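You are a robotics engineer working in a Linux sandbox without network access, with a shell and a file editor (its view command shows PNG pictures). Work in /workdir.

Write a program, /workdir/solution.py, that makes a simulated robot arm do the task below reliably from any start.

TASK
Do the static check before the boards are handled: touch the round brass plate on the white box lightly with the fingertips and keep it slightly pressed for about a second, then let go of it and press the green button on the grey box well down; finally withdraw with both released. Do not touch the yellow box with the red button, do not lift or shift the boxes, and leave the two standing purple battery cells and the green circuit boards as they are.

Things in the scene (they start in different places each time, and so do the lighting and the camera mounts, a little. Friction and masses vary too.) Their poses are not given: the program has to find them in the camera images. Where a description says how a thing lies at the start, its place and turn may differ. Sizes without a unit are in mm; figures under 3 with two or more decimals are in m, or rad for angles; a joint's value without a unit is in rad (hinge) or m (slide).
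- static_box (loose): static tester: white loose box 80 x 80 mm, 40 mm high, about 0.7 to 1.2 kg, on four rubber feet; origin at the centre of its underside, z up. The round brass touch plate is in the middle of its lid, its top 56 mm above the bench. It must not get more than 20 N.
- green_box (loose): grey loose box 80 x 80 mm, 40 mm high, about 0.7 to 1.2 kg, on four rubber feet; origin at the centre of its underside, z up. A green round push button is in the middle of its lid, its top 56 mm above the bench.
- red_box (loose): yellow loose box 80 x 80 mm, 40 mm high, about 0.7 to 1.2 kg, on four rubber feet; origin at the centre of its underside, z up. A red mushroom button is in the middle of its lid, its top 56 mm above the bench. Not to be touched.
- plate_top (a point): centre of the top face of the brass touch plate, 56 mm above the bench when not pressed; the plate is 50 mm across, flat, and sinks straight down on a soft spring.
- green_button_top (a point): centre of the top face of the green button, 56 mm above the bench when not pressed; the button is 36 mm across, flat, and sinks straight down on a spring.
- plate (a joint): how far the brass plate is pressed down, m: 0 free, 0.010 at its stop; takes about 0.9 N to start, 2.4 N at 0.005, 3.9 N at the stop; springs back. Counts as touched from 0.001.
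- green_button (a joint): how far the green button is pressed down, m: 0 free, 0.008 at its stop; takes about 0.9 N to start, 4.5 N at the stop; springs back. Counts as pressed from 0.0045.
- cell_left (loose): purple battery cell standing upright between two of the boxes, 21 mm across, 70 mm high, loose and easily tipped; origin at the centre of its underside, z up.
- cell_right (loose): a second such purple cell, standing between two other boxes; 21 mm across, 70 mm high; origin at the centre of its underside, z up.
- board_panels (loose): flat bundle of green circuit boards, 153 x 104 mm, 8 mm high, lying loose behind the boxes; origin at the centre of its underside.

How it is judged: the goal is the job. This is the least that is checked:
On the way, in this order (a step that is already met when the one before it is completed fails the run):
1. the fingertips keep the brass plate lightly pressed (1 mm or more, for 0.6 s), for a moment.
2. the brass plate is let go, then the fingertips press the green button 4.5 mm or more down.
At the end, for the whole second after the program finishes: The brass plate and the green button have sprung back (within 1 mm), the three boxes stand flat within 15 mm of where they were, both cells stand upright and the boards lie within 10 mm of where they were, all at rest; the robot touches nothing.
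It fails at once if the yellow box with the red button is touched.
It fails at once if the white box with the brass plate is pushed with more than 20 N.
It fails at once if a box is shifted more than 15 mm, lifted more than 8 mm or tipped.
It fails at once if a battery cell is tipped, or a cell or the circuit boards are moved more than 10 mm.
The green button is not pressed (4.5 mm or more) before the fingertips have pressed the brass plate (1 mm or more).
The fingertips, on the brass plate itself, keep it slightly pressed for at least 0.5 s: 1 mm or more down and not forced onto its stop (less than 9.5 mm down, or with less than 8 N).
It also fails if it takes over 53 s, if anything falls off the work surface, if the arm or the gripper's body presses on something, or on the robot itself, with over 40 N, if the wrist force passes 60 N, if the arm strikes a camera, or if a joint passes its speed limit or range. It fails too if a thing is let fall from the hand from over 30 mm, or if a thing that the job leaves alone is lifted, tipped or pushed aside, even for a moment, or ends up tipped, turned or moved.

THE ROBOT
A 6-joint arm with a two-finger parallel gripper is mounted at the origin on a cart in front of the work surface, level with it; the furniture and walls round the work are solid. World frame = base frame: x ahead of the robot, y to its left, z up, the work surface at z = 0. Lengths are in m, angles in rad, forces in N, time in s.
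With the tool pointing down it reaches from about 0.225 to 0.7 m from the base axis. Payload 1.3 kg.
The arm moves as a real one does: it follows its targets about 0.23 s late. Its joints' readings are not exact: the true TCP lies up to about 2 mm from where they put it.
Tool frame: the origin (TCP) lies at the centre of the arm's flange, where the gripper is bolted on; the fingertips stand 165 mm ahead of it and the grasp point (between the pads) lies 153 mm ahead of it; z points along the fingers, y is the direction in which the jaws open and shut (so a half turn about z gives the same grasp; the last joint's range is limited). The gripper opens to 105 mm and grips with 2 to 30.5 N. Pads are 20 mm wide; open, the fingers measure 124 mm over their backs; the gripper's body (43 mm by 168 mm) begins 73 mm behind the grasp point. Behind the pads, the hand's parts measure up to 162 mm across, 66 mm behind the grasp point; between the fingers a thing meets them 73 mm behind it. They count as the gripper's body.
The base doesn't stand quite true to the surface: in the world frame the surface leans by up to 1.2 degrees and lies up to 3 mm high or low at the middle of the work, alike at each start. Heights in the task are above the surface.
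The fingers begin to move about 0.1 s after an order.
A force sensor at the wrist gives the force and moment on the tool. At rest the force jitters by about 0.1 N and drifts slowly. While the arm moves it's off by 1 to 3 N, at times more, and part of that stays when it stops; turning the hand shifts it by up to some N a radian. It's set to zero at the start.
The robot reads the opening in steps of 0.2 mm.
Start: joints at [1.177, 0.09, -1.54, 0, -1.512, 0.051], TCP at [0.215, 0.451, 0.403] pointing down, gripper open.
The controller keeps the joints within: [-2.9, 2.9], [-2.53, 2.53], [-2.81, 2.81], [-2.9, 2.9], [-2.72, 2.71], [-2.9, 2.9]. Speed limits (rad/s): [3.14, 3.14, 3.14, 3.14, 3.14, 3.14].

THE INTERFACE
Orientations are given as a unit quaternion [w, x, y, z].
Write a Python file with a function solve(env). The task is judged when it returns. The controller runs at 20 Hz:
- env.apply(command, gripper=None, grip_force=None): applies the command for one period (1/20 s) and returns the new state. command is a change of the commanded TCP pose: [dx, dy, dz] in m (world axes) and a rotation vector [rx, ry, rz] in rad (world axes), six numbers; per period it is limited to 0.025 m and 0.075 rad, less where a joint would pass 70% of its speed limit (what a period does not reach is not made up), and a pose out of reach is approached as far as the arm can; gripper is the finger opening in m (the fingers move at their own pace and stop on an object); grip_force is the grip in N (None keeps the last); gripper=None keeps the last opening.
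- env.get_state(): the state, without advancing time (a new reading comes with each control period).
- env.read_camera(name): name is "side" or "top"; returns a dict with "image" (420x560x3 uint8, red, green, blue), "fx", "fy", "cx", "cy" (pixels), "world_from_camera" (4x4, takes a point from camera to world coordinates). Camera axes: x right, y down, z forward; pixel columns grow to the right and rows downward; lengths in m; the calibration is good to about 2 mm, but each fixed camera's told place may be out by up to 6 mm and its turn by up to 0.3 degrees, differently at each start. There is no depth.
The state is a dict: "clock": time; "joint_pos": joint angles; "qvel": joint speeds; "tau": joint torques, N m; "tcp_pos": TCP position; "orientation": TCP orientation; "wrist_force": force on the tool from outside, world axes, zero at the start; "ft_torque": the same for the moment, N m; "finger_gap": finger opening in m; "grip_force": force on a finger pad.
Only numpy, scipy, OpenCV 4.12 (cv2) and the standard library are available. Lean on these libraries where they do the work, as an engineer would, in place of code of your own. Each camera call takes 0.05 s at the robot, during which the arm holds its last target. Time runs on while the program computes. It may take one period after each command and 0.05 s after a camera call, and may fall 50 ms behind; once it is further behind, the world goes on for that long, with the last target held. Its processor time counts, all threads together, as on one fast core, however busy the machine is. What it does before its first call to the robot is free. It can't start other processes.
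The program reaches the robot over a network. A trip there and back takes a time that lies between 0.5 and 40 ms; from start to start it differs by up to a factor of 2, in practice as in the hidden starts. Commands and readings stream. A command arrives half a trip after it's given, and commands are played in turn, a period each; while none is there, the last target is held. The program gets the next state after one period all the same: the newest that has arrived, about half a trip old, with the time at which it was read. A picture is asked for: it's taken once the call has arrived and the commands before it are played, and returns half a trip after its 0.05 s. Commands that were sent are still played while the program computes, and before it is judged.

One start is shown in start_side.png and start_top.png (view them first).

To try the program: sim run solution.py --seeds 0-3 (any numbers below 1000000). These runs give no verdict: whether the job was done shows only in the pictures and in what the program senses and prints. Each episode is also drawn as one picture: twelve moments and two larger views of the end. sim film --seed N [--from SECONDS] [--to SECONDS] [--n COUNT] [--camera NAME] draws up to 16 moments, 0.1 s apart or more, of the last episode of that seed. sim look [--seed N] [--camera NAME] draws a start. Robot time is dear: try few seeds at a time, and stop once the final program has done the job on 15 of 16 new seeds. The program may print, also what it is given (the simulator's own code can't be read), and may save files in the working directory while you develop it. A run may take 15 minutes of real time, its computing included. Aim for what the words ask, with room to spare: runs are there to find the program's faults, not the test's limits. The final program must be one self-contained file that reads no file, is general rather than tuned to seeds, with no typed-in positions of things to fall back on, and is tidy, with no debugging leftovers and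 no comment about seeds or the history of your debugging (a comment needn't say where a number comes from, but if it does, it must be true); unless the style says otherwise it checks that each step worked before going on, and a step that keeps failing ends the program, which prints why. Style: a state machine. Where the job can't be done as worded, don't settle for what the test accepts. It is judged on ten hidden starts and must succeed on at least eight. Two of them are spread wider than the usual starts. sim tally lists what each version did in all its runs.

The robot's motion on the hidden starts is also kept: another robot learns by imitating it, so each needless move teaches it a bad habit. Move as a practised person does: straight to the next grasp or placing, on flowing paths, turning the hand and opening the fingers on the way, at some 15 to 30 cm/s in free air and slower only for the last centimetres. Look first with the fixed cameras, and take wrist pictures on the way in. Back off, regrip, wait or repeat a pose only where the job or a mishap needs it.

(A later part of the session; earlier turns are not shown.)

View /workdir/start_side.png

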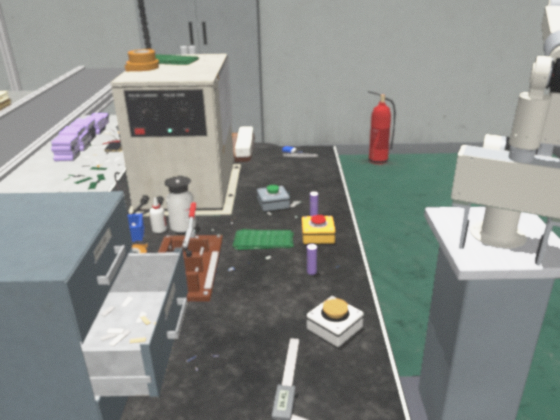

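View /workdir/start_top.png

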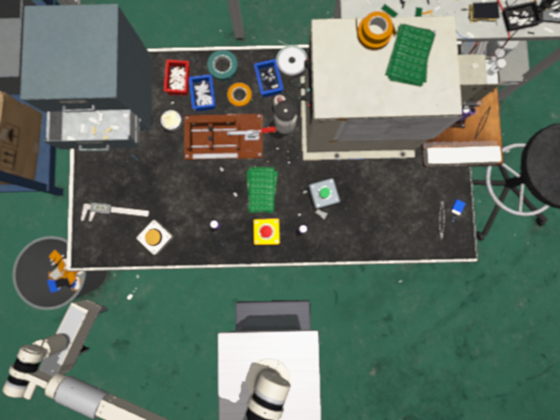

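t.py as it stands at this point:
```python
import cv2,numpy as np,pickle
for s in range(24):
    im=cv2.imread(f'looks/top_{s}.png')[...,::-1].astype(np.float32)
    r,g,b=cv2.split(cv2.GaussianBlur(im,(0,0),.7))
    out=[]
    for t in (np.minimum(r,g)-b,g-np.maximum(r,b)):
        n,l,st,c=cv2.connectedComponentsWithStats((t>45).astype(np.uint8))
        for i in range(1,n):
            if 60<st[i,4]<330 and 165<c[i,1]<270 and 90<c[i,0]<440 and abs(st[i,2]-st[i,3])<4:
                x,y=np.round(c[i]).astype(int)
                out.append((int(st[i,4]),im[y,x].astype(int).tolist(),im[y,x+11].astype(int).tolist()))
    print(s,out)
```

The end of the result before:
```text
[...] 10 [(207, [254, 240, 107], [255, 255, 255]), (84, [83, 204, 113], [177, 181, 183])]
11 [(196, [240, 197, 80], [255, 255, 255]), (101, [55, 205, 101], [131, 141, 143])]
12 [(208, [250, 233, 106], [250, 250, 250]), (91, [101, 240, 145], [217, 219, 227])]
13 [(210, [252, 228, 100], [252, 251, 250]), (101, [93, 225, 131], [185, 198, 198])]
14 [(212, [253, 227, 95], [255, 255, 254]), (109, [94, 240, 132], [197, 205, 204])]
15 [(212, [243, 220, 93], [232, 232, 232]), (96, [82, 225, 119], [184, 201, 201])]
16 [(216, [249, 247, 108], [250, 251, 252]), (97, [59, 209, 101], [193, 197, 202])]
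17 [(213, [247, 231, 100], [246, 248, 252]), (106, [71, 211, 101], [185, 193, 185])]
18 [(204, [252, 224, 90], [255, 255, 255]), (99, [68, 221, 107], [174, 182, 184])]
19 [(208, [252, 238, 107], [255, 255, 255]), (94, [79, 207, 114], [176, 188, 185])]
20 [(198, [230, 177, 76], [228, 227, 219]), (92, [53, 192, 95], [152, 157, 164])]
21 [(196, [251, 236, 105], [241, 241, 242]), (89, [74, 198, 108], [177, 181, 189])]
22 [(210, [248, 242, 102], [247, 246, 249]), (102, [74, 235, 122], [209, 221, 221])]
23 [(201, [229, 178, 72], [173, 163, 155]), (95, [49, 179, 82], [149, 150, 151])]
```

```bash
cd /workdir; rm vis.py; cat > solution.py <<'E'
"""Static check: hold the brass plate lightly, press the green button, withdraw.

Both caps are found in the top picture and refined with the side picture. The shut
fingertips arc to each cap, feel for its top with the wrist force sensor, and press
it to a depth counted from there.
"""
from dataclasses import dataclass
from typing import Callable

import cv2
import numpy as np
from scipy.interpolate import BSpline
from scipy.optimize import least_squares
from scipy.spatial.transform import Rotation

cv2.setNumThreads(1)

PERIOD = 0.05
UP = np.array([0.0, 0.0, 1.0])
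FINGERTIP = np.array([0.0, 0.0, 0.165])     # in the tool frame
FINGER_GAP = 0.001
# Pointing down, with the long side of the hand along the bench, clear of what stands behind.
HAND_DOWN = Rotation.from_euler("x", np.pi)

CAP_TOP = 0.056         # top of a free cap above the bench
CAP_MIDDLE = 0.053      # middle of a cap's outline in a slanted view
REACH = (0.22, 0.72)    # distances from the base axis at which a cap is looked for
BENCH_PLAY = 0.014      # how far a cap may be above or below its nominal height
CRUISE_HEIGHT = 0.13    # fingertip height between the boxes, well over the cells
CORNER = 0.07           # length over which a climb or a descent blends into the cruise

CRUISE_SPEED = 0.28
ACCELERATION = 0.6
FEEL_SPEED = 0.014
PRELOAD = 0.9           # force at which a cap starts to sink
TOUCH_FORCE = 0.6
MAX_TRIES = 3


@dataclass(frozen=True)
class Cap:
    """A round, sprung cap in the lid of a box."""
    name: str
    radius: float
    tint: Callable      # how strongly a colour (r, g, b) shows the cap's hue
    stiffness: float    # N/m
    depth: float        # how far to press it
    hold: float         # how long to keep it there
    force: tuple        # range of the force that shows it is pressed as wanted


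PLATE = Cap("brass plate", 0.025, lambda r, g, b: np.minimum(r, g) - b,
            stiffness=300.0, depth=0.0045, hold=0.9, force=(1.4, 3.4))
BUTTON = Cap("green button", 0.018, lambda r, g, b: g - np.maximum(r, b),
             stiffness=450.0, depth=0.0075, hold=0.25, force=(3.5, 15.0))


class StepFailed(Exception):
    """A step did not work; the message says why."""


# ---------------------------------------------------------------- vision

class View:
    """A picture with its camera's geometry."""

    def __init__(self, shot):
        self.image = cv2.GaussianBlur(shot["image"].astype(np.float32), (0, 0), 0.6)
        self.focal = np.array([shot["fx"], shot["fy"]])
        self.centre = np.array([shot["cx"], shot["cy"]])
        pose = np.asarray(shot["world_from_camera"])
        self.axes, self.origin = pose[:3, :3], pose[:3, 3]

    def project(self, points):
        local = (points - self.origin) @ self.axes
        return local[..., :2] / local[..., 2:] * self.focal + self.centre

    def lift(self, pixel, height):
        """The world point at this height that the pixel shows."""
        ray = self.axes @ np.append((pixel - self.centre) / self.focal, 1.0)
        return self.origin + ray * (height - self.origin[2]) / ray[2]

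    def pixel_size(self, point):
        """The length that one pixel covers at a world point."""
        return (point - self.origin) @ self.axes[:, 2] / self.focal[0]

    def ring(self, point, radius):
        """The colours (r, g, b) on a level circle round a world point."""
        angles = np.linspace(0, 2 * np.pi, 32, endpoint=False)
        circle = np.column_stack([np.cos(angles), np.sin(angles), np.zeros_like(angles)])
        pixels = self.project(point + radius * circle).astype(np.float32)
        return cv2.remap(self.image, pixels[None], None, cv2.INTER_LINEAR)[0].T

    def patches(self, cap):
        """Patches of the cap's hue, each cut at about half its own peak: centre, size, area."""
        tint = cap.tint(*cv2.split(self.image))
        for level in (28, 38, 50, 64, 80):
            _, labels, stats, centres = cv2.connectedComponentsWithStats(
                (tint > level).astype(np.uint8))
            areas = stats[:, cv2.CC_STAT_AREA]
            for i in np.flatnonzero((areas > 25) & (areas < 900)):
                x, y, w, h, area = stats[i]
                window = np.s_[y:y + h, x:x + w]
                if 0.35 < level / tint[window][labels[window] == i].max() < 0.7:
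                    yield centres[i], np.array([w, h]), area


def find_from_above(view, cap):
    """The pixel of the disc of the cap's hue and size that lies on a plain, light lid."""
    found = []
    for pixel, size, area in view.patches(cap):
        point = view.lift(pixel, CAP_TOP)
        if not (point[0] > 0 and REACH[0] < np.hypot(*point[:2]) < REACH[1]):
            continue
        misfit = abs(np.sqrt(area / np.pi) * view.pixel_size(point) / cap.radius - 1)
        if misfit > 0.25 or size.max() > 1.35 * size.min():
            continue
        face = cap.tint(*view.ring(point, 0.5 * cap.radius))
        lid = view.ring(point, 0.033)
        plain = np.median(np.ptp(lid, axis=0)) < 0.4 * face.mean()
        light = np.percentile(lid.min(axis=0), 30) > 70
        if plain and light and face.min() > 0.6 * face.max():
            found.append((misfit - face.mean() / 255, pixel))
    if not found:
        raise StepFailed(f"the {cap.name} is not seen from above")
    return min(found, key=lambda f: f[0])[1]


def find_from_side(view, cap, guess):
    """The pixel of the cap near the guessed point, or None unless it shows whole."""
    scale = view.pixel_size(guess)
    found = []
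    for pixel, size, _ in view.patches(cap):
        misfit = abs(size[0] * scale / (2 * cap.radius) - 1)
        offset = np.linalg.norm(pixel - view.project(guess)) * scale
        if misfit < 0.2 and size[1] < size[0] and offset < 0.03:
            found.append((misfit, pixel))
    return min(found, key=lambda f: f[0])[1] if found else None


def locate(top, side, cap):
    """The centre of the cap's top; the second view averages out the cameras' mounting errors."""
    top_pixel = find_from_above(top, cap)
    point = top.lift(top_pixel, CAP_TOP)
    side_pixel = find_from_side(side, cap, point)
    if side_pixel is None:
        return point

    def misses(p):
        return np.concatenate([
            (top.project(p) - top_pixel) * top.pixel_size(point),
            (side.project(p - (CAP_TOP - CAP_MIDDLE) * UP) - side_pixel) * side.pixel_size(point),
            [p[2] - CAP_TOP]])

    return np.append(least_squares(misses, point).x[:2], CAP_TOP)


# ---------------------------------------------------------------- motion

def timed_path(controls, end_speed):
    """Points a period apart on the spline of these control points, and their progress, 0 to 1."""
    knots = np.concatenate([[0, 0], np.linspace(0, 1, len(controls) - 1), [1, 1]])
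    points = BSpline(knots, np.array(controls), 2)(np.linspace(0, 1, 300))
    way = np.append(0, np.cumsum(np.linalg.norm(np.diff(points, axis=0), axis=1)))
    speed = np.minimum(np.sqrt(FEEL_SPEED ** 2 + 2 * ACCELERATION * way),
                       np.sqrt(end_speed ** 2 + ACCELERATION * (way[-1] - way)))
    speed = np.minimum(speed, CRUISE_SPEED)
    times = np.append(0, np.cumsum(2 * np.diff(way) / (speed[1:] + speed[:-1])))
    ticks = np.linspace(0, times[-1], int(np.ceil(times[-1] / PERIOD)) + 1)[1:]
    path = np.column_stack([np.interp(ticks, times, axis) for axis in points.T])
    return path, np.interp(ticks, times, way) / way[-1]


def arc(start, goal):
    """Control points of a path that stays over the cells and comes straight down on the goal."""
    over_start = np.append(start[:2], max(start[2], CRUISE_HEIGHT))
    over_goal = np.append(goal[:2], CRUISE_HEIGHT)
    span = over_goal - over_start
    blend = span * min(0.5, 2 * CORNER / np.linalg.norm(span))
    climb = [over_start, over_start + blend] if start[2] < CRUISE_HEIGHT else []
    return [start, *climb, over_goal - blend, over_goal, goal]


class Arm:
    """Commands the fingertips' position and keeps the latest readings."""

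    def __init__(self, env):
        self.env = env
        self.state = env.get_state()
        self.turn = self.measured_turn()
        self.target = self.tip()

    def measured_turn(self):
        return Rotation.from_quat(np.roll(self.state["orientation"], -1))

    def tip(self):
        return self.state["tcp_pos"] + self.measured_turn().apply(FINGERTIP)

    def lift_force(self):
        return self.state["wrist_force"][2]

    def step(self, target, turn=None):
        turn = self.turn if turn is None else turn
        shift = target - turn.apply(FINGERTIP) - (self.target - self.turn.apply(FINGERTIP))
        twist = (turn * self.turn.inv()).as_rotvec()
        self.state = self.env.apply(np.concatenate([shift, twist]), gripper=FINGER_GAP)
        self.target, self.turn = target, turn

    def follow(self, controls, end_speed=0.0):
        """Run along a path, turning the hand to its working pose on the way."""
        first = self.turn
        twist = (HAND_DOWN * first.inv()).as_rotvec()
        for point, progress in zip(*timed_path(controls, end_speed)):
            self.step(point, Rotation.from_rotvec(twist * min(1.0, progress / 0.8)) * first)
E
cat > t.py <<'E'
import cv2,numpy as np,pickle,time,glob
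from solution import *
d=pickle.load(open('data_fc8e46.pkl','rb'))
for s in range(24):
    sh=dict(d['top']); sh['image']=cv2.imread(f'looks/top_{s}.png')[...,::-1]
    t=time.process_time();v=View(sh)
    print(s,[v.lift(find_from_above(v,c),CAP_TOP).round(3) for c in (PLATE,BUTTON)],time.process_time()-t)
for f in glob.glob('data_*.pkl'):
    d=pickle.load(open(f,'rb'));t,s=View(d['top']),View(d['side'])
    for c in (PLATE,BUTTON):
        p=t.lift(find_from_above(t,c),CAP_TOP);q=s.lift(find_from_side(s,c,p),CAP_MIDDLE)
        print(f,p.round(4),q.round(4),locate(t,s,c).round(4))
E
python3 t.py
cat > mk.sh <<'E'
#!/bin/bash
# wraps solution.py with a logging env
cat solution.py > dev.py; cat ${1:-/dev/null} >> dev.py
cat >> dev.py <<'F'

_solve=solve
class _L:
    def __init__(s,e): s.e=e; s.log=[]; s.shots=[]
    def get_state(s): return s.e.get_state()
    def read_camera(s,n):
        r=s.e.read_camera(n); s.shots.append((n,r)); return r
    def apply(s,c,**k):
        r=s.e.apply(c,**k); s.log.append((np.array(c),r)); return r
def solve(env):
    import pickle,hashlib
    l=_L(env)
    try: _solve(l)
    finally:
        for n in ('top','side'): l.read_camera(n)
        h=hashlib.md5(l.shots[0][1]['world_from_camera'].tobytes()).hexdigest()[:6]
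        pickle.dump((l.log,l.shots),open(f'/workdir/logs/{h}.pkl','wb')); print('log',h)
F
E
chmod +x mk.sh; mkdir -p logs
cat > exp.py <<'E'
def solve(env):
    top,side=View(env.read_camera('top')),View(env.read_camera('side'))
    P=[locate(top,side,c) for c in (PLATE,BUTTON)]
    print(P)
    a=Arm(env)
    for c,p in zip((PLATE,BUTTON),P):
        a.follow(arc(a.target,p+BENCH_PLAY*UP),FEEL_SPEED)
        F=[]
        while a.target[2]>0.036:
            a.step(a.target-UP*FEEL_SPEED*PERIOD); F.append(a.lift_force())
            if len(F)>8 and F[-1]-np.median(F[-10:-3])>0.9: break
        if c is BUTTON:
            for i in range(5): a.step(a.target-UP*FEEL_SPEED*PERIOD)
        for i in range(20): a.step(a.target)
    a.follow([a.target,a.target+.04*UP,a.target+.08*UP])
    for i in range(8): a.step(a.target)
E
./mk.sh exp.py; sim run dev.py --seeds 0-1
```

```text
0 [array([0.56 , 0.045, 0.056]), array([0.613, 0.291, 0.056])] 0.01551311700000002
1 [array([ 0.533, -0.189,  0.056]), array([0.601, 0.082, 0.056])] 0.011939823999999932
2 [array([ 0.565, -0.365,  0.056]), array([0.523, 0.151, 0.056])] 0.0097363909999999
3 [array([0.542, 0.056, 0.056]), array([ 0.614, -0.244,  0.056])] 0.00855819999999996
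4 [array([0.451, 0.1  , 0.056]), array([ 0.526, -0.39 ,  0.056])] 0.008865780000000045
5 [array([ 0.583, -0.179,  0.056]), array([0.607, 0.095, 0.056])] 0.008510549999999784
6 [array([0.492, 0.323, 0.056]), array([0.649, 0.036, 0.056])] 0.008985731000000108
7 [array([0.543, 0.335, 0.056]), array([ 0.56 , -0.348,  0.056])] 0.008897689999999958
8 [array([0.442, 0.217, 0.056]), array([ 0.471, -0.198,  0.056])] 0.009012331000000096
9 [array([ 0.621, -0.227,  0.056]), array([ 0.609, -0.081,  0.056])] 0.009056890999999956
10 [array([ 0.455, -0.233,  0.056]), array([ 0.46 , -0.072,  0.056])] 0.009583220999999975
11 [array([0.578, 0.11 , 0.056]), array([ 0.475, -0.248,  0.056])] 0.009041970000000177
12 [array([0.453, 0.307, 0.056]), array([ 0.525, -0.049,  0.056])] 0.010067510999999918
13 [array([0.531, 0.229, 0.056]), array([ 0.474, -0.181,  0.056])] 0.009841831999999995
14 [array([0.612, 0.081, 0.056]), array([ 0.458, -0.193,  0.056])] 0.008995811000000131
15 [array([0.446, 0.354, 0.056]), array([0.562, 0.036, 0.056])] 0.0093086200000001
16 [array([0.524, 0.025, 0.056]), array([0.574, 0.239, 0.056])] 0.009012309999999912
17 [array([ 0.502, -0.06 ,  0.056]), array([ 0.597, -0.273,  0.056])] 0.00908783099999999
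18 [array([0.536, 0.043, 0.056]), array([0.558, 0.277, 0.056])] 0.008994060000000026
19 [array([0.485, 0.041, 0.056]), array([0.483, 0.185, 0.056])] 0.009582270999999976
20 [array([0.539, 0.236, 0.056]), array([ 0.629, -0.164,  0.056])] 0.009456900999999851
21 [array([ 0.57 , -0.228,  0.056]), array([0.488, 0.229, 0.056])] 0.009638440999999887
22 [array([ 0.436, -0.341,  0.056]), array([0.569, 0.309, 0.056])] 0.00948398100000003
23 [array([0.616, 0.228, 0.056]), array([ 0.569, -0.322,  0.056])] 0.009411571000000007
data_c2f973.pkl [ 0.4967 -0.2043  0.056 ] [ 0.4991 -0.2225  0.053 ] [ 0.4981 -0.2056  0.056 ]
seed 0: ran (12.93 s)
  peaks (forces smoothed over 0.04 s; joint_speed as a share of its limit): {'wrist_N': 7.27, 'joint_speed': 0.19}
  printed:
    [array([0.55789362, 0.04689741, 0.056     ]), array([0.6103373 , 0.29398263, 0.056     ])]
    log 9b8a72
seed 1: ran (13.27 s)
  peaks (forces smoothed over 0.04 s; joint_speed as a share of its limit): {'wrist_N': 4.46, 'joint_speed': 0.23}
  printed:
    [array([ 0.49814015, -0.20555511,  0.056     ]), array([0.56947528, 0.0636108 , 0.056     ])]
    log eb3ed3
seed 0 drawn, picture: /workdir/pics/film_4_0.png
seed 1 drawn, picture: /workdir/pics/film_4_1.png
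2 run
Traceback (most recent call last):
  File "/workdir/t.py", line 11, in <module>
    p=t.lift(find_from_above(t,c),CAP_TOP);q=s.lift(find_from_side(s,c,p),CAP_MIDDLE)
                                             ~~~~~~^^^^^^^^^^^^^^^^^^^^^^^^^^^^^^^^^^
  File "/workdir/solution.py", line 80, in lift
    ray = self.axes @ np.append((pixel - self.centre) / self.focal, 1.0)
                                 ~~~~~~^~~~~~~~~~~~~
TypeError: unsupported operand type(s) for -: 'NoneType' and 'float'
```

```bash
cd /workdir; cat > show.py <<'E'
import pickle,sys,numpy as np
from scipy.spatial.transform import Rotation as R
np.set_printoptions(precision=2,suppress=True,linewidth=200)
log,_=pickle.load(open(f'logs/{sys.argv[1]}.pkl','rb'))
cz=0
for c,s in log:
    tip=s['tcp_pos']+R.from_quat(np.roll(s['orientation'],-1)).apply([0,0,.165])
    cz+=c[2]
    if tip[2]<float(sys.argv[2]): print(f"{s['clock']:.2f} dz {c[2]*1e3:5.1f}",tip*1e3,s['wrist_force'],s['ft_torque'],round(s['finger_gap'],4))
E
python3 show.py 9b8a72 .1; python3 -c "import matplotlib"
python3 - <<'E'
from solution import *
import pickle
d=pickle.load(open('data_fc8e46.pkl','rb'));t,s=View(d['top']),View(d['side'])
for c in (PLATE,BUTTON):
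    p=t.lift(find_from_above(t,c),CAP_TOP); print(s.project(p),2*c.radius/s.pixel_size(p))
    for q in s.patches(c):
        if np.linalg.norm(q[0]-s.project(p))<30: print(q)
E
```

View /workdir/pics/film_4_0.png

```text
2.80 dz  -2.5 [553.8   51.34  95.95] [ 1.44 -0.65 -1.22] [-0.03 -0.02 -0.02] 0.001
2.85 dz  -1.8 [555.32  50.1   90.9 ] [ 1.04 -1.46  0.44] [-0.04 -0.02 -0.  ] 0.001
2.90 dz  -1.1 [556.72  49.27  86.72] [ 1.05 -1.16  0.19] [-0.02 -0.02 -0.01] 0.001
2.95 dz  -0.7 [557.99  48.74  83.39] [ 1.21 -0.48  0.3 ] [-0.01 -0.03 -0.01] 0.001
3.00 dz  -0.7 [559.06  48.4   80.76] [ 0.19 -1.54  0.2 ] [-0.01 -0.02 -0.  ] 0.001
3.05 dz  -0.7 [559.74  48.18  78.58] [ 0.71 -1.04  0.59] [-0.02 -0.04 -0.01] 0.001
3.10 dz  -0.7 [559.82  47.97  76.48] [1.25 0.08 0.24] [-0.01 -0.   -0.01] 0.001
3.15 dz  -0.7 [559.65  47.79  74.59] [ 0.88 -0.64 -0.28] [-0.03 -0.03  0.  ] 0.001
3.20 dz  -0.7 [559.42  47.65  72.99] [ 0.49 -0.96 -0.05] [-0.02 -0.01 -0.01] 0.001
3.25 dz  -0.7 [559.22  47.53  71.62] [ 0.76 -0.79  0.29] [-0.03 -0.02 -0.01] 0.001
3.30 dz  -0.7 [559.09  47.44  70.51] [ 0.73 -0.8  -0.  ] [-0.02 -0.02 -0.01] 0.001
3.35 dz  -0.7 [558.98  47.36  69.49] [ 0.45 -1.06  0.21] [-0.02 -0.02 -0.01] 0.001
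3.40 dz  -0.7 [558.84  47.31  68.53] [ 0.37 -0.86  0.31] [-0.02 -0.   -0.  ] 0.001
3.45 dz  -0.7 [558.76  47.24  67.68] [ 0.38 -0.61  0.38] [-0.01 -0.03 -0.  ] 0.001
3.50 dz  -0.7 [558.7   47.21  66.84] [ 0.72 -0.32 -0.16] [-0.02 -0.01 -0.02] 0.001
3.55 dz  -0.7 [558.65  47.2   66.06] [ 0.7  -0.78 -0.22] [-0.01 -0.01 -0.01] 0.001
3.60 dz  -0.7 [558.61  47.16  65.27] [ 0.27 -0.39 -0.38] [-0.03 -0.01 -0.  ] 0.001
3.65 dz  -0.7 [558.59  47.15  64.53] [ 0.35 -0.63 -0.24] [-0.03 -0.02 -0.02] 0.001
3.70 dz  -0.7 [558.52  47.14  63.75] [ 0.54 -0.72  0.13] [-0.03 -0.04 -0.01] 0.001
3.75 dz  -0.7 [558.5   47.13  63.01] [ 0.6  -0.51 -0.17] [-0.01 -0.02 -0.  ] 0.001
3.80 dz  -0.7 [558.51  47.11  62.31] [ 0.78 -0.74  0.19] [-0.01 -0.01 -0.01] 0.001
3.85 dz  -0.7 [558.48  47.12  61.57] [ 0.9  -0.69  0.12] [-0.03 -0.01 -0.02] 0.001
3.90 dz  -0.7 [558.47  47.12  60.85] [ 0.72 -0.85 -0.31] [-0.01 -0.01 -0.01] 0.001
3.95 dz  -0.7 [558.47  47.08  60.15] [ 0.57 -0.36 -0.08] [-0.01 -0.02 -0.01] 0.001
4.00 dz  -0.7 [558.46  47.1   59.45] [ 0.19 -0.32  0.01] [-0.   -0.02 -0.01] 0.001
4.05 dz  -0.7 [558.45  47.12  58.72] [ 0.65 -0.52  0.15] [-0.01 -0.02 -0.  ] 0.001
4.10 dz  -0.7 [558.45  47.12  58.03] [ 0.7  -0.67  0.08] [-0.01 -0.01 -0.02] 0.001
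4.15 dz  -0.7 [558.45  47.09  57.33] [ 0.71 -0.78 -0.01] [-0.02 -0.03 -0.01] 0.001
4.20 dz  -0.7 [558.47  47.09  56.64] [ 0.88 -0.73  0.34] [-0.01 -0.03 -0.  ] 0.001
4.25 dz  -0.7 [558.45  47.11  55.93] [ 0.76 -0.82  0.33] [-0.01 -0.02 -0.02] 0.001
4.30 dz  -0.7 [558.47  47.1   55.29] [ 0.59 -0.69  0.92] [-0.03  0.02 -0.01] 0.001
4.35 dz   0.0 [558.47  47.08  54.71] [ 0.16 -0.92  0.61] [-0.06  0.1  -0.02] 0.001
4.40 dz   0.0 [558.46  47.09  54.07] [-0.39 -0.55  1.03] [-0.05  0.11  0.  ] 0.001
4.45 dz   0.0 [558.48  47.08  53.46] [ 0.11 -0.44  0.88] [-0.04  0.12 -0.01] 0.001
4.50 dz   0.0 [558.48  47.08  52.99] [-0.02 -0.71  1.24] [-0.05  0.12 -0.02] 0.001
4.55 dz   0.0 [558.47  47.06  52.62] [ 0.04 -0.55  1.4 ] [-0.07  0.13 -0.01] 0.001
4.60 dz   0.0 [558.46  47.07  52.37] [-0.11 -0.72  1.57] [-0.07  0.16 -0.01] 0.001
4.65 dz   0.0 [558.46  47.08  52.21] [-0.22 -0.82  1.58] [-0.09  0.16 -0.03] 0.001
4.70 dz   0.0 [558.49  47.07  52.1 ] [-0.46 -0.94  1.73] [-0.08  0.17 -0.01] 0.001
4.75 dz   0.0 [558.48  47.08  52.02] [-0.44 -1.04  1.88] [-0.08  0.17 -0.  ] 0.001
4.80 dz   0.0 [558.48  47.09  51.94] [-0.4  -0.9   1.64] [-0.08  0.17 -0.01] 0.001
4.85 dz   0.0 [558.46  47.07  51.89] [-0.38 -1.02  1.7 ] [-0.09  0.18 -0.  ] 0.001
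4.90 dz   0.0 [558.48  47.08  51.84] [-0.35 -0.9   1.75] [-0.1   0.18 -0.01] 0.001
4.95 dz   0.0 [558.47  47.07  51.81] [-0.36 -0.83  1.74] [-0.09  0.18  0.  ] 0.001
5.00 dz   0.0 [558.46  47.08  51.8 ] [-0.41 -0.9   1.79] [-0.08  0.19 -0.02] 0.001
5.05 dz   0.0 [558.46  47.09  51.79] [-0.49 -0.92  1.79] [-0.1   0.17 -0.01] 0.001
5.10 dz   0.0 [558.46  47.07  51.76] [-0.45 -0.92  1.69] [-0.08  0.16 -0.01] 0.001
5.15 dz   0.0 [558.47  47.07  51.76] [-0.51 -0.92  1.7 ] [-0.09  0.18 -0.01] 0.001
5.20 dz   0.0 [558.46  47.06  51.74] [-0.47 -0.95  1.69] [-0.1   0.16 -0.02] 0.001
5.25 dz   0.0 [558.46  47.08  51.74] [-0.47 -1.07  1.79] [-0.09  0.17 -0.02] 0.001
5.30 dz   0.0 [558.45  47.06  51.72] [-0.35 -0.88  1.73] [-0.09  0.17 -0.02] 0.001
5.35 dz   1.6 [558.46  47.06  51.71] [-0.34 -0.82  1.93] [-0.09  0.17 -0.  ] 0.001
5.40 dz   2.6 [558.47  47.07  51.73] [-0.43 -0.85  1.72] [-0.08  0.16 -0.  ] 0.001
5.45 dz   4.3 [558.47  47.06  51.73] [-0.39 -0.89  1.82] [-0.09  0.17 -0.  ] 0.001
5.50 dz   5.7 [558.49  47.09  51.74] [-0.38 -0.94  1.7 ] [-0.1   0.17 -0.02] 0.001
5.55 dz   7.1 [558.38  47.04  51.9 ] [ 2.69 -0.46  2.16] [-0.02 -0.37  0.02] 0.001
5.60 dz   8.4 [557.17  46.93  52.11] [ 1.95 -0.32  1.31] [ 0.01 -0.32  0.  ] 0.001
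5.65 dz   9.6 [555.97  46.75  53.88] [ 1.09 -0.4   0.73] [ 0.02 -0.22  0.01] 0.001
5.70 dz  10.6 [555.19  46.66  57.72] [ 0.43 -1.08 -0.15] [-0.03 -0.02 -0.  ] 0.001
5.75 dz  10.7 [555.32  46.8   63.56] [ 0.75 -1.73 -0.1 ] [-0.03 -0.03 -0.01] 0.001
5.80 dz   9.2 [556.22  47.82  71.36] [ 1.37 -1.38 -0.09] [-0.06 -0.   -0.01] 0.001
5.85 dz   6.1 [557.61  50.16  80.52] [ 0.93 -1.64 -0.54] [-0.05 -0.02 -0.  ] 0.001
5.90 dz   3.1 [559.1   53.91  89.97] [ 0.67 -3.08  1.14] [-0.06 -0.01 -0.02] 0.001
5.95 dz   0.7 [560.86  59.46  99.2 ] [ 2.21 -1.29  1.19] [-0.07 -0.02 -0.02] 0.001
7.10 dz  -2.5 [609.89 287.27  95.83] [ 1.02 -0.07  0.81] [-0.01 -0.   -0.01] 0.001
7.15 dz  -1.7 [610.07 289.22  90.49] [1.19 0.37 1.08] [-0.03 -0.02 -0.  ] 0.001
7.20 dz  -1.2 [610.48 290.72  86.14] [ 0.26 -0.51  0.07] [-0.01 -0.03 -0.01] 0.001
7.25 dz  -0.7 [611.   291.9   82.75] [ 0.43 -0.12 -0.87] [-0.02 -0.03  0.01] 0.001
7.30 dz  -0.7 [611.54 292.85  80.19] [ 0.57 -0.67 -0.38] [-0.03 -0.03 -0.01] 0.001
7.35 dz  -0.7 [612.04 293.55  78.23] [ 1.12 -0.75  0.41] [-0.02 -0.   -0.02] 0.001
7.40 dz  -0.7 [612.4  294.1   76.71] [ 0.61 -0.35  0.74] [-0.02 -0.03 -0.01] 0.001
7.45 dz  -0.7 [612.39 294.3   75.15] [ 0.49 -0.04  0.07] [-0.02 -0.01 -0.01] 0.001
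7.50 dz  -0.7 [612.17 294.35  73.58] [ 0.63 -0.47  0.19] [-0.02 -0.03 -0.01] 0.001
7.55 dz  -0.7 [611.92 294.36  72.13] [ 1.17 -0.36 -0.06] [-0.01 -0.03  0.01] 0.001
7.60 dz  -0.7 [611.68 294.31  70.85] [ 0.74 -0.35 -0.26] [-0.02 -0.04 -0.01] 0.001
7.65 dz  -0.7 [611.48 294.3   69.71] [ 0.38 -0.68 -0.09] [-0.02 -0.03 -0.  ] 0.001
7.70 dz  -0.7 [611.35 294.28  68.69] [ 0.67 -0.27 -0.25] [-0.01 -0.01 -0.01] 0.001
7.75 dz  -0.7 [611.26 294.26  67.8 ] [ 0.39 -0.35  0.15] [-0.01 -0.03 -0.01] 0.001
7.80 dz  -0.7 [611.16 294.26  66.95] [ 0.92 -0.12  0.08] [-0.02 -0.02 -0.02] 0.001
7.85 dz  -0.7 [611.11 294.23  66.11] [ 0.98 -0.45  0.24] [-0.01 -0.02 -0.01] 0.001
7.90 dz  -0.7 [611.06 294.22  65.33] [ 0.75 -0.13  0.4 ] [-0.01 -0.04 -0.02] 0.001
7.95 dz  -0.7 [611.   294.23  64.55] [ 0.62 -0.42  0.22] [-0.01 -0.03 -0.  ] 0.001
8.00 dz  -0.7 [610.97 294.23  63.78] [ 0.4  -0.69  0.13] [-0.01 -0.03 -0.01] 0.001
8.05 dz  -0.7 [610.95 294.22  63.03] [ 0.64 -0.29 -0.18] [-0.   -0.04 -0.01] 0.001
8.10 dz  -0.7 [610.93 294.23  62.32] [ 0.81 -0.41  0.34] [-0.02 -0.02 -0.01] 0.001
8.15 dz  -0.7 [610.94 294.18  61.6 ] [ 0.34 -0.73  0.08] [-0.03 -0.01 -0.  ] 0.001
8.20 dz  -0.7 [610.92 294.2   60.87] [ 0.4  -0.39  0.21] [-0.02 -0.03  0.  ] 0.001
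8.25 dz  -0.7 [610.9  294.19  60.17] [ 0.74 -0.87  0.2 ] [-0.01 -0.02  0.01] 0.001
8.30 dz  -0.7 [610.91 294.19  59.46] [ 0.86 -0.77  0.23] [-0.02 -0.01 -0.01] 0.001
8.35 dz  -0.7 [610.89 294.2   58.73] [ 0.25 -1.08  0.58] [-0.02 -0.02 -0.01] 0.001
8.40 dz  -0.7 [610.91 294.2   58.03] [ 0.57 -0.79  0.55] [-0.03 -0.02 -0.01] 0.001
8.45 dz  -0.7 [610.89 294.19  57.33] [ 0.18 -0.68  0.36] [-0.01 -0.01 -0.  ] 0.001
8.50 dz  -0.7 [610.9  294.19  56.63] [ 0.67 -0.54  0.18] [-0.02 -0.02  0.01] 0.001
8.55 dz  -0.7 [610.89 294.19  55.92] [ 0.76 -0.73  0.  ] [-0.01 -0.01 -0.01] 0.001
8.60 dz  -0.7 [610.89 294.18  55.21] [ 0.76 -0.8  -0.08] [-0.02 -0.02 -0.01] 0.001
8.65 dz  -0.7 [610.88 294.2   54.53] [ 0.6  -1.31 -0.28] [-0.02 -0.02 -0.02] 0.001
8.70 dz  -0.7 [610.89 294.2   53.85] [ 0.59 -0.93  0.24] [-0.01 -0.01  0.01] 0.001
8.75 dz  -0.7 [610.89 294.21  53.16] [ 0.92 -0.54  0.68] [-0.04 -0.01  0.  ] 0.001
8.80 dz  -0.7 [610.91 294.18  52.66] [ 0.41 -0.77  0.84] [-0.07  0.08 -0.  ] 0.001
8.85 dz  -0.7 [610.91 294.2   52.09] [-0.38 -0.73  0.92] [-0.09  0.12  0.  ] 0.001
8.90 dz  -0.7 [610.92 294.21  51.5 ] [-0.32 -1.17  1.4 ] [-0.1   0.15 -0.02] 0.001
8.95 dz  -0.7 [610.92 294.18  50.81] [-1.1  -1.41  1.64] [-0.15  0.19 -0.  ] 0.001
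9.00 dz  -0.7 [610.93 294.17  50.15] [-0.75 -1.6   2.44] [-0.16  0.23 -0.01] 0.001
9.05 dz  -0.7 [610.93 294.16  49.51] [-1.23 -1.81  2.53] [-0.18  0.26 -0.01] 0.001
9.10 dz  -0.7 [610.92 294.2   48.83] [-1.38 -1.72  2.7 ] [-0.2   0.3  -0.03] 0.001
9.15 dz  -0.7 [610.94 294.17  48.15] [-1.15 -1.6   3.14] [-0.22  0.36 -0.02] 0.001
9.20 dz   0.0 [610.95 294.16  47.47] [-1.41 -2.04  3.19] [-0.23  0.38 -0.02] 0.001
9.25 dz   0.0 [610.96 294.15  46.77] [-1.65 -1.88  3.79] [-0.27  0.42 -0.02] 0.001
9.30 dz   0.0 [610.95 294.16  46.14] [-1.79 -2.1   3.81] [-0.28  0.44 -0.02] 0.001
9.35 dz   0.0 [610.94 294.16  45.62] [-1.62 -2.02  4.13] [-0.3   0.43 -0.02] 0.001
9.40 dz   0.0 [610.95 294.14  45.26] [-2.08 -2.12  4.53] [-0.33  0.46 -0.01] 0.001
9.45 dz   0.0 [610.96 294.17  45.15] [-2.4  -2.3   5.37] [-0.38  0.57 -0.03] 0.001
9.50 dz   0.0 [610.97 294.16  45.14] [-2.84 -2.52  5.59] [-0.41  0.64 -0.02] 0.001
9.55 dz   0.0 [610.98 294.17  45.13] [-2.91 -2.58  5.7 ] [-0.42  0.66 -0.02] 0.001
9.60 dz   0.0 [610.97 294.14  45.15] [-2.99 -2.67  5.81] [-0.43  0.68 -0.04] 0.001
9.65 dz   0.0 [610.96 294.18  45.12] [-3.11 -2.77  5.85] [-0.44  0.7  -0.02] 0.001
9.70 dz   0.0 [610.97 294.17  45.11] [-3.17 -2.74  5.86] [-0.43  0.69 -0.03] 0.001
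9.75 dz   0.0 [610.96 294.16  45.1 ] [-3.26 -2.8   5.84] [-0.43  0.71 -0.02] 0.001
9.80 dz   0.0 [610.97 294.17  45.13] [-3.2  -2.68  5.79] [-0.45  0.71 -0.02] 0.001
9.85 dz   0.0 [610.97 294.16  45.1 ] [-3.16 -2.73  5.92] [-0.43  0.71 -0.02] 0.001
9.90 dz   0.0 [610.96 294.17  45.12] [-3.26 -2.69  5.82] [-0.45  0.72 -0.03] 0.001
9.95 dz   0.0 [610.99 294.15  45.13] [-3.22 -2.74  5.92] [-0.45  0.71 -0.03] 0.001
10.00 dz   0.0 [610.97 294.14  45.11] [-3.19 -2.78  5.86] [-0.46  0.72 -0.02] 0.001
10.05 dz   0.0 [610.97 294.16  45.12] [-3.26 -2.8   5.82] [-0.45  0.72 -0.04] 0.001
10.10 dz   0.0 [610.97 294.18  45.11] [-3.26 -2.81  5.9 ] [-0.45  0.72 -0.01] 0.001
10.15 dz   0.0 [610.98 294.16  45.13] [-3.23 -2.76  5.83] [-0.45  0.71 -0.02] 0.001
10.20 dz   1.4 [610.99 294.15  45.13] [-3.25 -2.8   5.89] [-0.44  0.73 -0.02] 0.001
10.25 dz   2.8 [610.98 294.14  45.12] [-3.32 -2.77  5.96] [-0.45  0.72 -0.03] 0.001
10.30 dz   4.2 [610.97 294.16  45.11] [-3.24 -2.81  5.94] [-0.46  0.71 -0.02] 0.001
10.35 dz   5.6 [610.96 294.18  45.13] [-3.22 -2.79  5.85] [-0.45  0.71 -0.04] 0.001
10.40 dz   7.0 [610.92 294.14  45.16] [-1.45 -1.71  4.82] [-0.26  0.37 -0.01] 0.001
10.45 dz   8.3 [610.83 294.1   45.37] [2.38 0.4  3.7 ] [ 0.09 -0.36  0.01] 0.001
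10.50 dz   8.1 [610.7  294.01  46.84] [4.33 0.94 3.43] [ 0.29 -0.62  0.02] 0.001
10.55 dz   7.4 [609.8  293.54  50.24] [2.71 0.03 1.93] [ 0.13 -0.32 -0.  ] 0.001
10.60 dz   6.7 [608.65 292.93  54.77] [ 0.97 -1.27 -0.38] [-0.03  0.   -0.02] 0.001
10.65 dz   6.0 [608.13 292.67  60.52] [ 1.17 -1.59  0.19] [-0.02 -0.01 -0.01] 0.001
10.70 dz   5.3 [608.45 292.84  67.92] [ 1.9  -1.53  1.08] [-0.   -0.02 -0.02] 0.001
10.75 dz   4.6 [609.14 293.22  76.09] [ 0.57 -2.14  1.11] [-0.03 -0.01 -0.01] 0.001
10.80 dz   3.9 [609.89 293.61  84.24] [-0.69 -2.35  0.52] [-0.01 -0.03  0.01] 0.001
10.85 dz   3.2 [610.43 293.9   91.69] [ 0.04 -1.76 -0.73] [-0.02 -0.02 -0.01] 0.001
10.90 dz   2.5 [610.78 294.07  98.27] [ 1.54 -1.38 -0.14] [-0.01 -0.03 -0.01] 0.001
[284.30773839 231.18322091] 20.198856143727305
(array([286.25358852, 234.88516746]), array([20, 13], dtype=int32), np.int32(209))
(array([286.34659091, 234.64772727]), array([18, 12], dtype=int32), np.int32(176))
[257.20316377 288.89309877] 17.68818300333512
(array([260.28497409, 294.68911917]), array([17, 15], dtype=int32), np.int32(193))
(array([260.31927711, 294.45180723]), array([16, 14], dtype=int32), np.int32(166))
Traceback (most recent call last):
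  File "<string>", line 1, in <module>
    import matplotlib
ModuleNotFoundError: No module named 'matplotlib'
```

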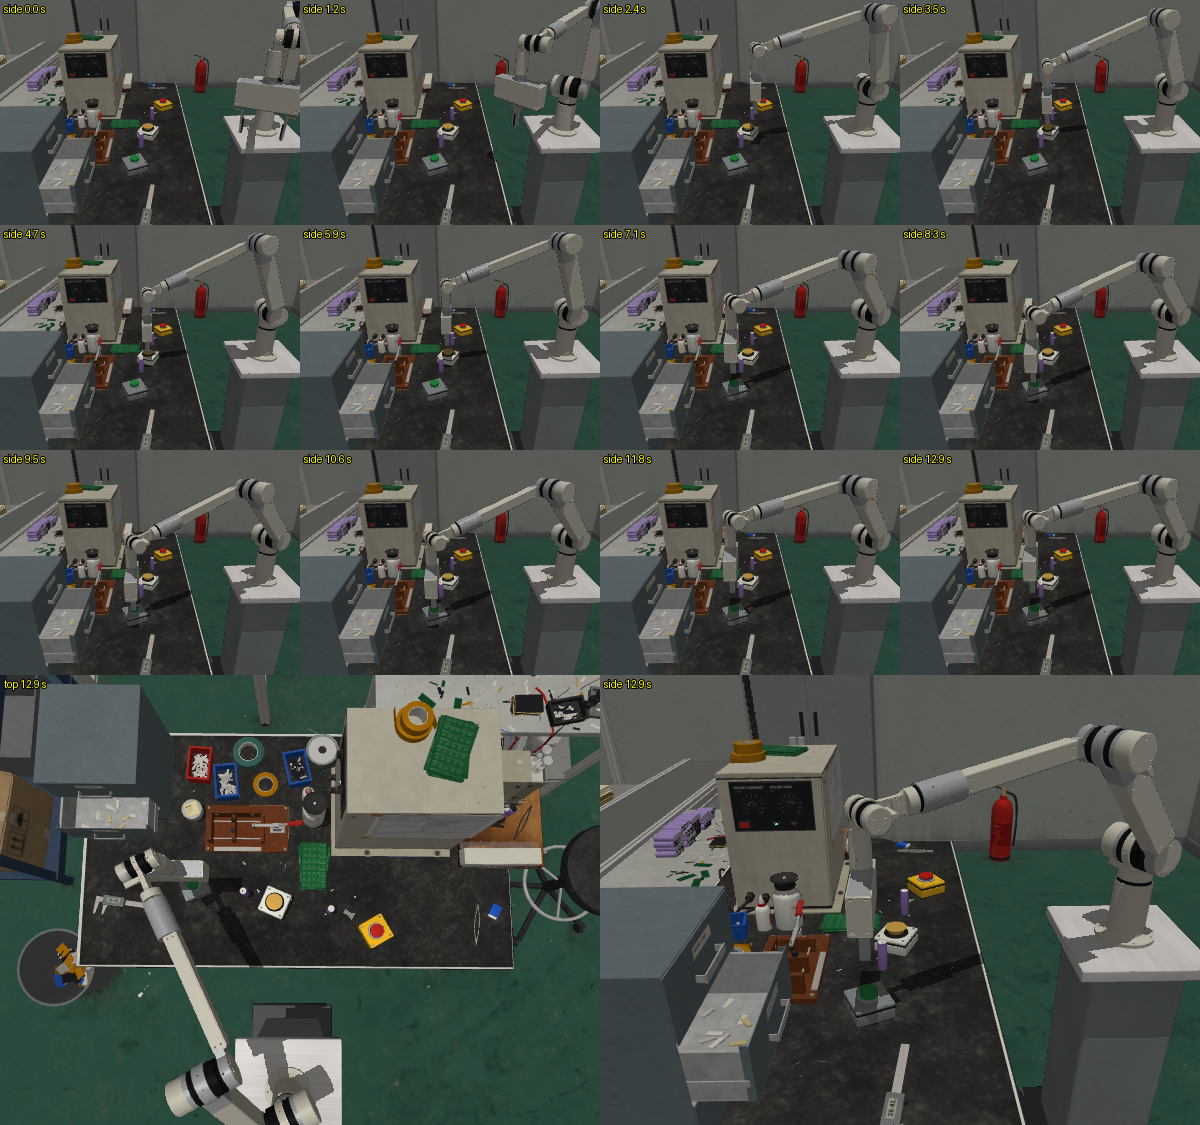

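```bash
cd /workdir; python3 show.py eb3ed3 .066 | cut -c1-75
python3 - <<'E'
from solution import *
import pickle
for h in ('9b8a72','eb3ed3'):
    log,_=pickle.load(open(f'logs/{h}.pkl','rb'))
    c=np.cumsum([l[0][:3] for l in log],0)+log[0][1]['tcp_pos']
    print(h,(log[-1][1]['tcp_pos']-c[-1])*1e3,log[-1][1]['joint_pos'], log[-1][1]['orientation'])
d=pickle.load(open('data_c2f973.pkl','rb'));t,s=View(d['top']),View(d['side'])
for c in (BUTTON,):
    p=t.lift(find_from_above(t,c),CAP_TOP); print(s.project(p),2*c.radius/s.pixel_size(p))
    for q in s.patches(c):
        if np.linalg.norm(q[0]-s.project(p))<30: print(q)
    x,y=s.project(p).astype(int)
    np.set_printoptions(linewidth=200)
    print(c.tint(*cv2.split(s.image))[y-14:y+8,x-12:x+12].astype(int))
E
```

```text
4.24 dz  -0.7 [ 498.98 -205.4    65.39] [-0.54 -0.05 -0.15] [-0.  0. -0.] 0
4.29 dz  -0.7 [ 498.9  -205.37   64.59] [-0.45  0.12  0.22] [-0.    0.01 -0
4.34 dz  -0.7 [ 498.85 -205.38   63.83] [-0.53 -0.05  0.3 ] [ 0.01 -0.    0
4.39 dz  -0.7 [ 498.82 -205.34   63.07] [-0.8   0.09  0.53] [ 0.  0. -0.] 0
4.44 dz  -0.7 [ 498.76 -205.35   62.33] [-0.76 -0.13  0.24] [-0.    0.   -0
4.49 dz  -0.7 [ 498.76 -205.36   61.61] [-0.69  0.3   0.26] [-0. -0. -0.] 0
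4.54 dz  -0.7 [ 498.73 -205.36   60.88] [-0.36 -0.02  0.3 ] [-0.    0.01  0
4.59 dz  -0.7 [ 498.72 -205.34   60.17] [-0.54 -0.21  0.25] [-0.    0.01 -0
4.64 dz  -0.7 [ 498.72 -205.35   59.46] [-0.24 -0.13  0.22] [ 0.    0.   -0
4.69 dz  -0.7 [ 498.72 -205.35   58.76] [-0.35 -0.39 -0.19] [ 0.   -0.01 -0
4.74 dz  -0.7 [ 498.7  -205.34   58.05] [-0.28  0.08  0.13] [-0.   -0.01 -0
4.79 dz  -0.7 [ 498.69 -205.35   57.41] [-1.1   0.1   1.08] [ 0.02  0.05 -0
4.84 dz  -0.7 [ 498.7  -205.35   56.82] [-0.98  0.35  1.13] [ 0.02  0.1  -0
4.89 dz  -0.7 [ 498.72 -205.35   56.19] [-1.14  0.1   1.18] [ 0.01  0.14 -0
4.94 dz   0.0 [ 498.72 -205.36   55.51] [-1.42  0.03  1.58] [-0.01  0.16 -0
4.99 dz   0.0 [ 498.71 -205.38   54.82] [-1.73 -0.2   1.94] [-0.01  0.18 -0
5.04 dz   0.0 [ 498.72 -205.37   54.18] [-1.81  0.04  1.94] [-0.01  0.18 -0
5.09 dz   0.0 [ 498.73 -205.37   53.69] [-1.82  0.07  2.09] [-0.03  0.21 -0
5.14 dz   0.0 [ 498.72 -205.39   53.34] [-1.61 -0.11  2.28] [-0.01  0.22 -0
5.19 dz   0.0 [ 498.75 -205.38   53.12] [-1.78  0.02  2.51] [-0.01  0.24 -0
5.24 dz   0.0 [ 498.72 -205.37   52.93] [-1.83  0.29  2.18] [-0.02  0.24  0
5.29 dz   0.0 [ 498.72 -205.38   52.8 ] [-1.98  0.03  2.34] [-0.02  0.25 -0
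5.34 dz   0.0 [ 498.72 -205.37   52.7 ] [-1.92  0.05  2.36] [-0.02  0.26 -0
5.39 dz   0.0 [ 498.72 -205.38   52.66] [-1.98  0.1   2.29] [-0.02  0.25  0
5.44 dz   0.0 [ 498.74 -205.38   52.62] [-1.81  0.07  2.47] [-0.04  0.24 -0
5.49 dz   0.0 [ 498.71 -205.38   52.57] [-1.79  0.06  2.4 ] [-0.02  0.24 -0
5.54 dz   0.0 [ 498.72 -205.37   52.54] [-1.74  0.11  2.58] [-0.02  0.26 -0
5.59 dz   0.0 [ 498.74 -205.4    52.53] [-1.81  0.1   2.44] [-0.02  0.25 -0
5.64 dz   0.0 [ 498.71 -205.39   52.49] [-1.79  0.07  2.41] [-0.04  0.24 -0
5.69 dz   0.0 [ 498.73 -205.38   52.49] [-1.9  -0.03  2.47] [-0.04  0.23 -0
5.74 dz   0.0 [ 498.72 -205.38   52.46] [-1.91  0.08  2.47] [-0.03  0.24 -0
5.79 dz   0.0 [ 498.71 -205.37   52.47] [-1.88 -0.01  2.42] [-0.02  0.22 -0
5.84 dz   0.0 [ 498.71 -205.37   52.44] [-1.73 -0.05  2.53] [-0.03  0.23 -0
5.89 dz   0.0 [ 498.72 -205.37   52.45] [-1.89  0.03  2.44] [-0.04  0.24 -0
5.94 dz   1.6 [ 498.7  -205.37   52.43] [-1.87  0.04  2.54] [-0.04  0.24 -0
5.99 dz   2.7 [ 498.71 -205.38   52.44] [-1.95 -0.    2.48] [-0.04  0.22 -0
6.04 dz   4.4 [ 498.7  -205.38   52.45] [-1.79 -0.03  2.51] [-0.04  0.22 -0
6.09 dz   5.8 [ 498.71 -205.38   52.44] [-1.67 -0.    2.43] [-0.05  0.21 -0
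6.14 dz   7.3 [ 498.64 -205.34   52.67] [ 1.41 -0.93  2.53] [-0.23 -0.36  0
6.19 dz   8.7 [ 497.53 -204.91   53.  ] [1.05 0.2  1.54] [-0.12 -0.32  0.  
6.24 dz   9.8 [ 496.37 -204.49   55.06] [0.34 0.44 1.29] [-0.08 -0.23  0.  
6.29 dz  10.6 [ 495.44 -204.18   59.12] [-0.1  -0.29 -0.74] [ 0.    0.   -0
6.34 dz  10.5 [ 495.2  -203.7    64.93] [-1.82 -0.24 -1.55] [-0.02  0.02 -0
8.49 dz  -0.7 [570.15  63.79  65.97] [-0.42  0.22 -0.15] [-0.01  0.01 -0.01
8.54 dz  -0.7 [570.12  63.8   65.2 ] [-0.8   0.34 -0.12] [ 0.01 -0.   -0.01
8.59 dz  -0.7 [570.1   63.81  64.46] [-0.77  0.29 -0.05] [ 0.    0.01 -0.  
8.64 dz  -0.7 [570.09  63.81  63.75] [-0.87  0.15  0.25] [ 0.   -0.   -0.01
8.69 dz  -0.7 [570.06  63.81  63.01] [-0.72 -0.08 -0.16] [ 0.01 -0.   -0.01
8.74 dz  -0.7 [570.07  63.81  62.3 ] [-0.61 -0.19 -0.1 ] [-0.01  0.01 -0.01
8.79 dz  -0.7 [570.04  63.82  61.57] [-0.37  0.08  0.01] [ 0.   -0.01 -0.01
8.84 dz  -0.7 [570.05  63.81  60.87] [-0.53 -0.31  0.31] [-0.01 -0.01 -0.  
8.89 dz  -0.7 [570.03  63.83  60.15] [-0.86 -0.28 -0.05] [ 0.02 -0.01  0.  
8.94 dz  -0.7 [570.03  63.83  59.46] [-1.01  0.08 -0.1 ] [0. 0. 0.] 0.001
8.99 dz  -0.7 [570.03  63.83  58.75] [-0.73 -0.07  0.01] [ 0.    0.01 -0.  
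9.04 dz  -0.7 [570.03  63.83  58.05] [-0.49 -0.15 -0.12] [ 0.01 -0.   -0.01
9.09 dz  -0.7 [570.03  63.81  57.35] [-0.67 -0.11 -0.11] [-0.    0.   -0.01
9.14 dz  -0.7 [570.01  63.81  56.62] [-0.65  0.08  0.37] [ 0.    0.01 -0.02
9.19 dz  -0.7 [570.02  63.84  55.95] [-0.38 -0.11  0.48] [-0.01  0.01 -0.01
9.24 dz  -0.7 [570.03  63.83  55.27] [-0.49  0.09  0.89] [-0.02  0.04  0.01
9.29 dz  -0.7 [570.04  63.82  54.72] [-0.99  0.3   1.03] [-0.02  0.11 -0.02
9.34 dz  -0.7 [570.04  63.83  54.11] [-1.56 -0.27  1.36] [-0.04  0.16 -0.02
9.39 dz  -0.7 [570.04  63.81  53.47] [-1.8  -0.04  1.33] [-0.03  0.18 -0.01
9.44 dz  -0.7 [570.03  63.8   52.8 ] [-1.94 -0.03  2.16] [-0.06  0.22 -0.01
9.49 dz  -0.7 [570.06  63.81  52.14] [-2.   -0.08  1.83] [-0.07  0.23 -0.01
9.54 dz   0.0 [570.06  63.8   51.47] [-2.09 -0.13  2.62] [-0.07  0.29 -0.01
9.59 dz   0.0 [570.05  63.8   50.79] [-2.38  0.    3.1 ] [-0.06  0.32 -0.02
9.64 dz   0.0 [570.06  63.8   50.15] [-2.53 -0.39  3.04] [-0.08  0.34 -0.01
9.69 dz   0.0 [570.07  63.77  49.67] [-2.17 -0.27  3.52] [-0.1   0.38 -0.02
9.74 dz   0.0 [570.05  63.8   49.29] [-2.45 -0.38  3.83] [-0.12  0.4  -0.01
9.79 dz   0.0 [570.06  63.79  49.04] [-2.77 -0.58  3.99] [-0.11  0.41 -0.02
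9.84 dz   0.0 [570.09  63.79  48.89] [-2.84 -0.5   3.97] [-0.12  0.43 -0.02
9.89 dz   0.0 [570.06  63.8   48.71] [-2.85 -0.55  3.85] [-0.12  0.43 -0.03
9.94 dz   0.0 [570.05  63.78  48.59] [-3.02 -0.44  3.76] [-0.12  0.45 -0.02
9.99 dz   0.0 [570.05  63.79  48.53] [-3.09 -0.49  3.74] [-0.14  0.45 -0.02
10.04 dz   0.0 [570.04  63.77  48.47] [-2.87 -0.6   3.92] [-0.13  0.44 -0.0
10.09 dz   0.0 [570.08  63.78  48.45] [-2.89 -0.47  3.92] [-0.13  0.44 -0.0
10.14 dz   0.0 [570.05  63.76  48.37] [-2.93 -0.62  4.  ] [-0.14  0.43 -0.0
10.19 dz   0.0 [570.06  63.78  48.36] [-2.97 -0.4   4.  ] [-0.14  0.44 -0.0
10.24 dz   0.0 [570.05  63.78  48.33] [-2.93 -0.53  4.07] [-0.12  0.45 -0.0
10.29 dz   0.0 [570.06  63.77  48.31] [-2.81 -0.59  3.97] [-0.12  0.44 -0.0
10.34 dz   0.0 [570.05  63.79  48.28] [-2.86 -0.54  3.97] [-0.13  0.44 -0.0
10.39 dz   0.0 [570.05  63.79  48.27] [-2.96 -0.54  3.93] [-0.13  0.45 -0.0
10.44 dz   0.0 [570.06  63.79  48.28] [-2.87 -0.56  4.1 ] [-0.13  0.43 -0.0
10.49 dz   0.0 [570.06  63.77  48.25] [-2.95 -0.56  3.95] [-0.13  0.43 -0.0
10.54 dz   1.4 [570.04  63.77  48.23] [-2.94 -0.58  3.99] [-0.12  0.43 -0.0
10.59 dz   2.8 [570.05  63.78  48.25] [-2.93 -0.52  3.97] [-0.14  0.43 -0.0
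10.64 dz   4.2 [570.05  63.77  48.24] [-2.87 -0.59  4.  ] [-0.13  0.44 -0.0
10.69 dz   5.6 [570.06  63.76  48.25] [-2.88 -0.55  3.99] [-0.13  0.42 -0.0
10.74 dz   7.0 [569.98  63.77  48.43] [-0.05 -0.06  3.86] [-0.05 -0.09  0. 
10.79 dz   8.3 [569.83  63.76  48.94] [2.78 1.01 2.96] [ 0.05 -0.64  0.02] 
10.84 dz   8.1 [568.93  63.62  51.17] [1.05 1.21 2.55] [ 0.07 -0.44  0.01] 
10.89 dz   7.4 [567.78  63.47  54.83] [0.13 0.41 0.04] [ 0.03 -0.13  0.02] 
10.94 dz   6.7 [566.67  63.27  59.62] [-0.49  1.07  0.59] [ 0.    0.02 -0. 
9b8a72 [0.05128321 0.18395311 0.49851039] [ 0.48657881  0.69783473 -1.0167827  -0.00150526 -1.42518144  0.48691524] [ 2.38741127e-04  9.99999319e-01 -5.96790133e-05  1.14108785e-03]
eb3ed3 [0.04145559 0.17300564 0.59289295] [ 1.55707969e-01  3.63527726e-01 -1.46183794e+00 -5.89505420e-04
 -1.31404994e+00  1.55847459e-01] [1.12836010e-04 9.99999367e-01 4.79278328e-06 1.11959037e-03]
[279.82951541 233.01189683] 14.552749228560419
(array([273.88306943, 224.24238733]), array([56, 25], dtype=int32), np.int32(821))
(array([274.78063241, 224.62648221]), array([48, 22], dtype=int32), np.int32(506))
[[50 51 50 50 49 49 49 50 50 51 51 50 48 47 49 50 51 51 49 50 49 49 50 50]
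 [52 52 51 50 49 49 50 50 51 52 51 49 47 48 50 52 52 51 50 50 50 50 51 51]
 [53 52 51 50 49 49 51 51 52 52 51 49 49 49 52 53 52 51 50 50 51 51 51 50]
 [53 52 51 50 50 50 51 52 52 52 52 50 50 51 53 54 53 51 50 51 52 52 52 50]
 [52 51 50 50 50 51 52 52 52 52 51 50 50 51 52 53 53 52 51 52 52 51 51 50]
 [52 50 49 49 50 51 51 53 52 51 50 49 49 50 51 52 52 52 52 53 53 51 50 50]
 [51 50 49 49 51 52 52 53 52 51 50 49 47 47 48 49 50 51 52 53 53 52 50 50]
 [50 50 49 50 51 52 53 53 53 52 51 48 45 42 42 44 46 48 51 52 53 51 50 50]
 [50 49 49 50 50 52 55 57 59 59 57 53 49 45 43 43 45 47 49 50 51 51 51 51]
 [47 46 46 47 49 53 59 65 69 71 70 67 63 59 57 56 54 50 46 45 47 48 50 50]
 [41 40 40 40 44 54 67 75 80 83 83 81 79 77 75 73 68 59 46 37 37 41 45 48]
 [33 30 28 27 36 55 73 83 87 89 89 89 88 87 86 84 81 69 50 31 23 26 32 39]
 [21 17 14 15 28 52 75 87 91 91 91 90 90 90 90 89 86 76 53 27 12 11 16 23]
 [ 7  4  3  5 20 46 72 85 89 90 90 89 89 90 90 89 86 75 52 23  5  0  2  7]
 [-2 -3 -3  0 12 37 64 79 84 86 87 88 87 87 87 83 79 68 44 17  1 -3 -4 -2]
 [-5 -5 -4  0  8 27 51 67 74 78 79 80 81 80 78 74 68 56 34 13  0 -3 -5 -5]
 [-5 -5 -3  0  7 20 38 53 61 66 68 69 70 69 65 62 57 45 26 10  2 -2 -5 -6]
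 [-5 -5 -3  0  5 15 29 42 50 56 58 58 58 57 55 52 48 37 22  9  1 -2 -5 -6]
 [-5 -5 -3 -1  3 10 20 31 38 45 50 51 51 49 47 43 37 27 14  5  0 -3 -5 -6]
 [-5 -5 -4 -2  1  5 11 18 24 32 37 40 40 37 33 28 23 14  6  1 -2 -4 -5 -6]
 [-5 -6 -5 -3 -2  0  3  7 12 16 20 22 21 20 17 13  9  5  1 -1 -4 -6 -6 -7]
 [-5 -6 -5 -4 -3 -1  0  1  2  4  6  6  6  6  4  2  1  0 -2 -4 -5 -6 -5 -6]]
```

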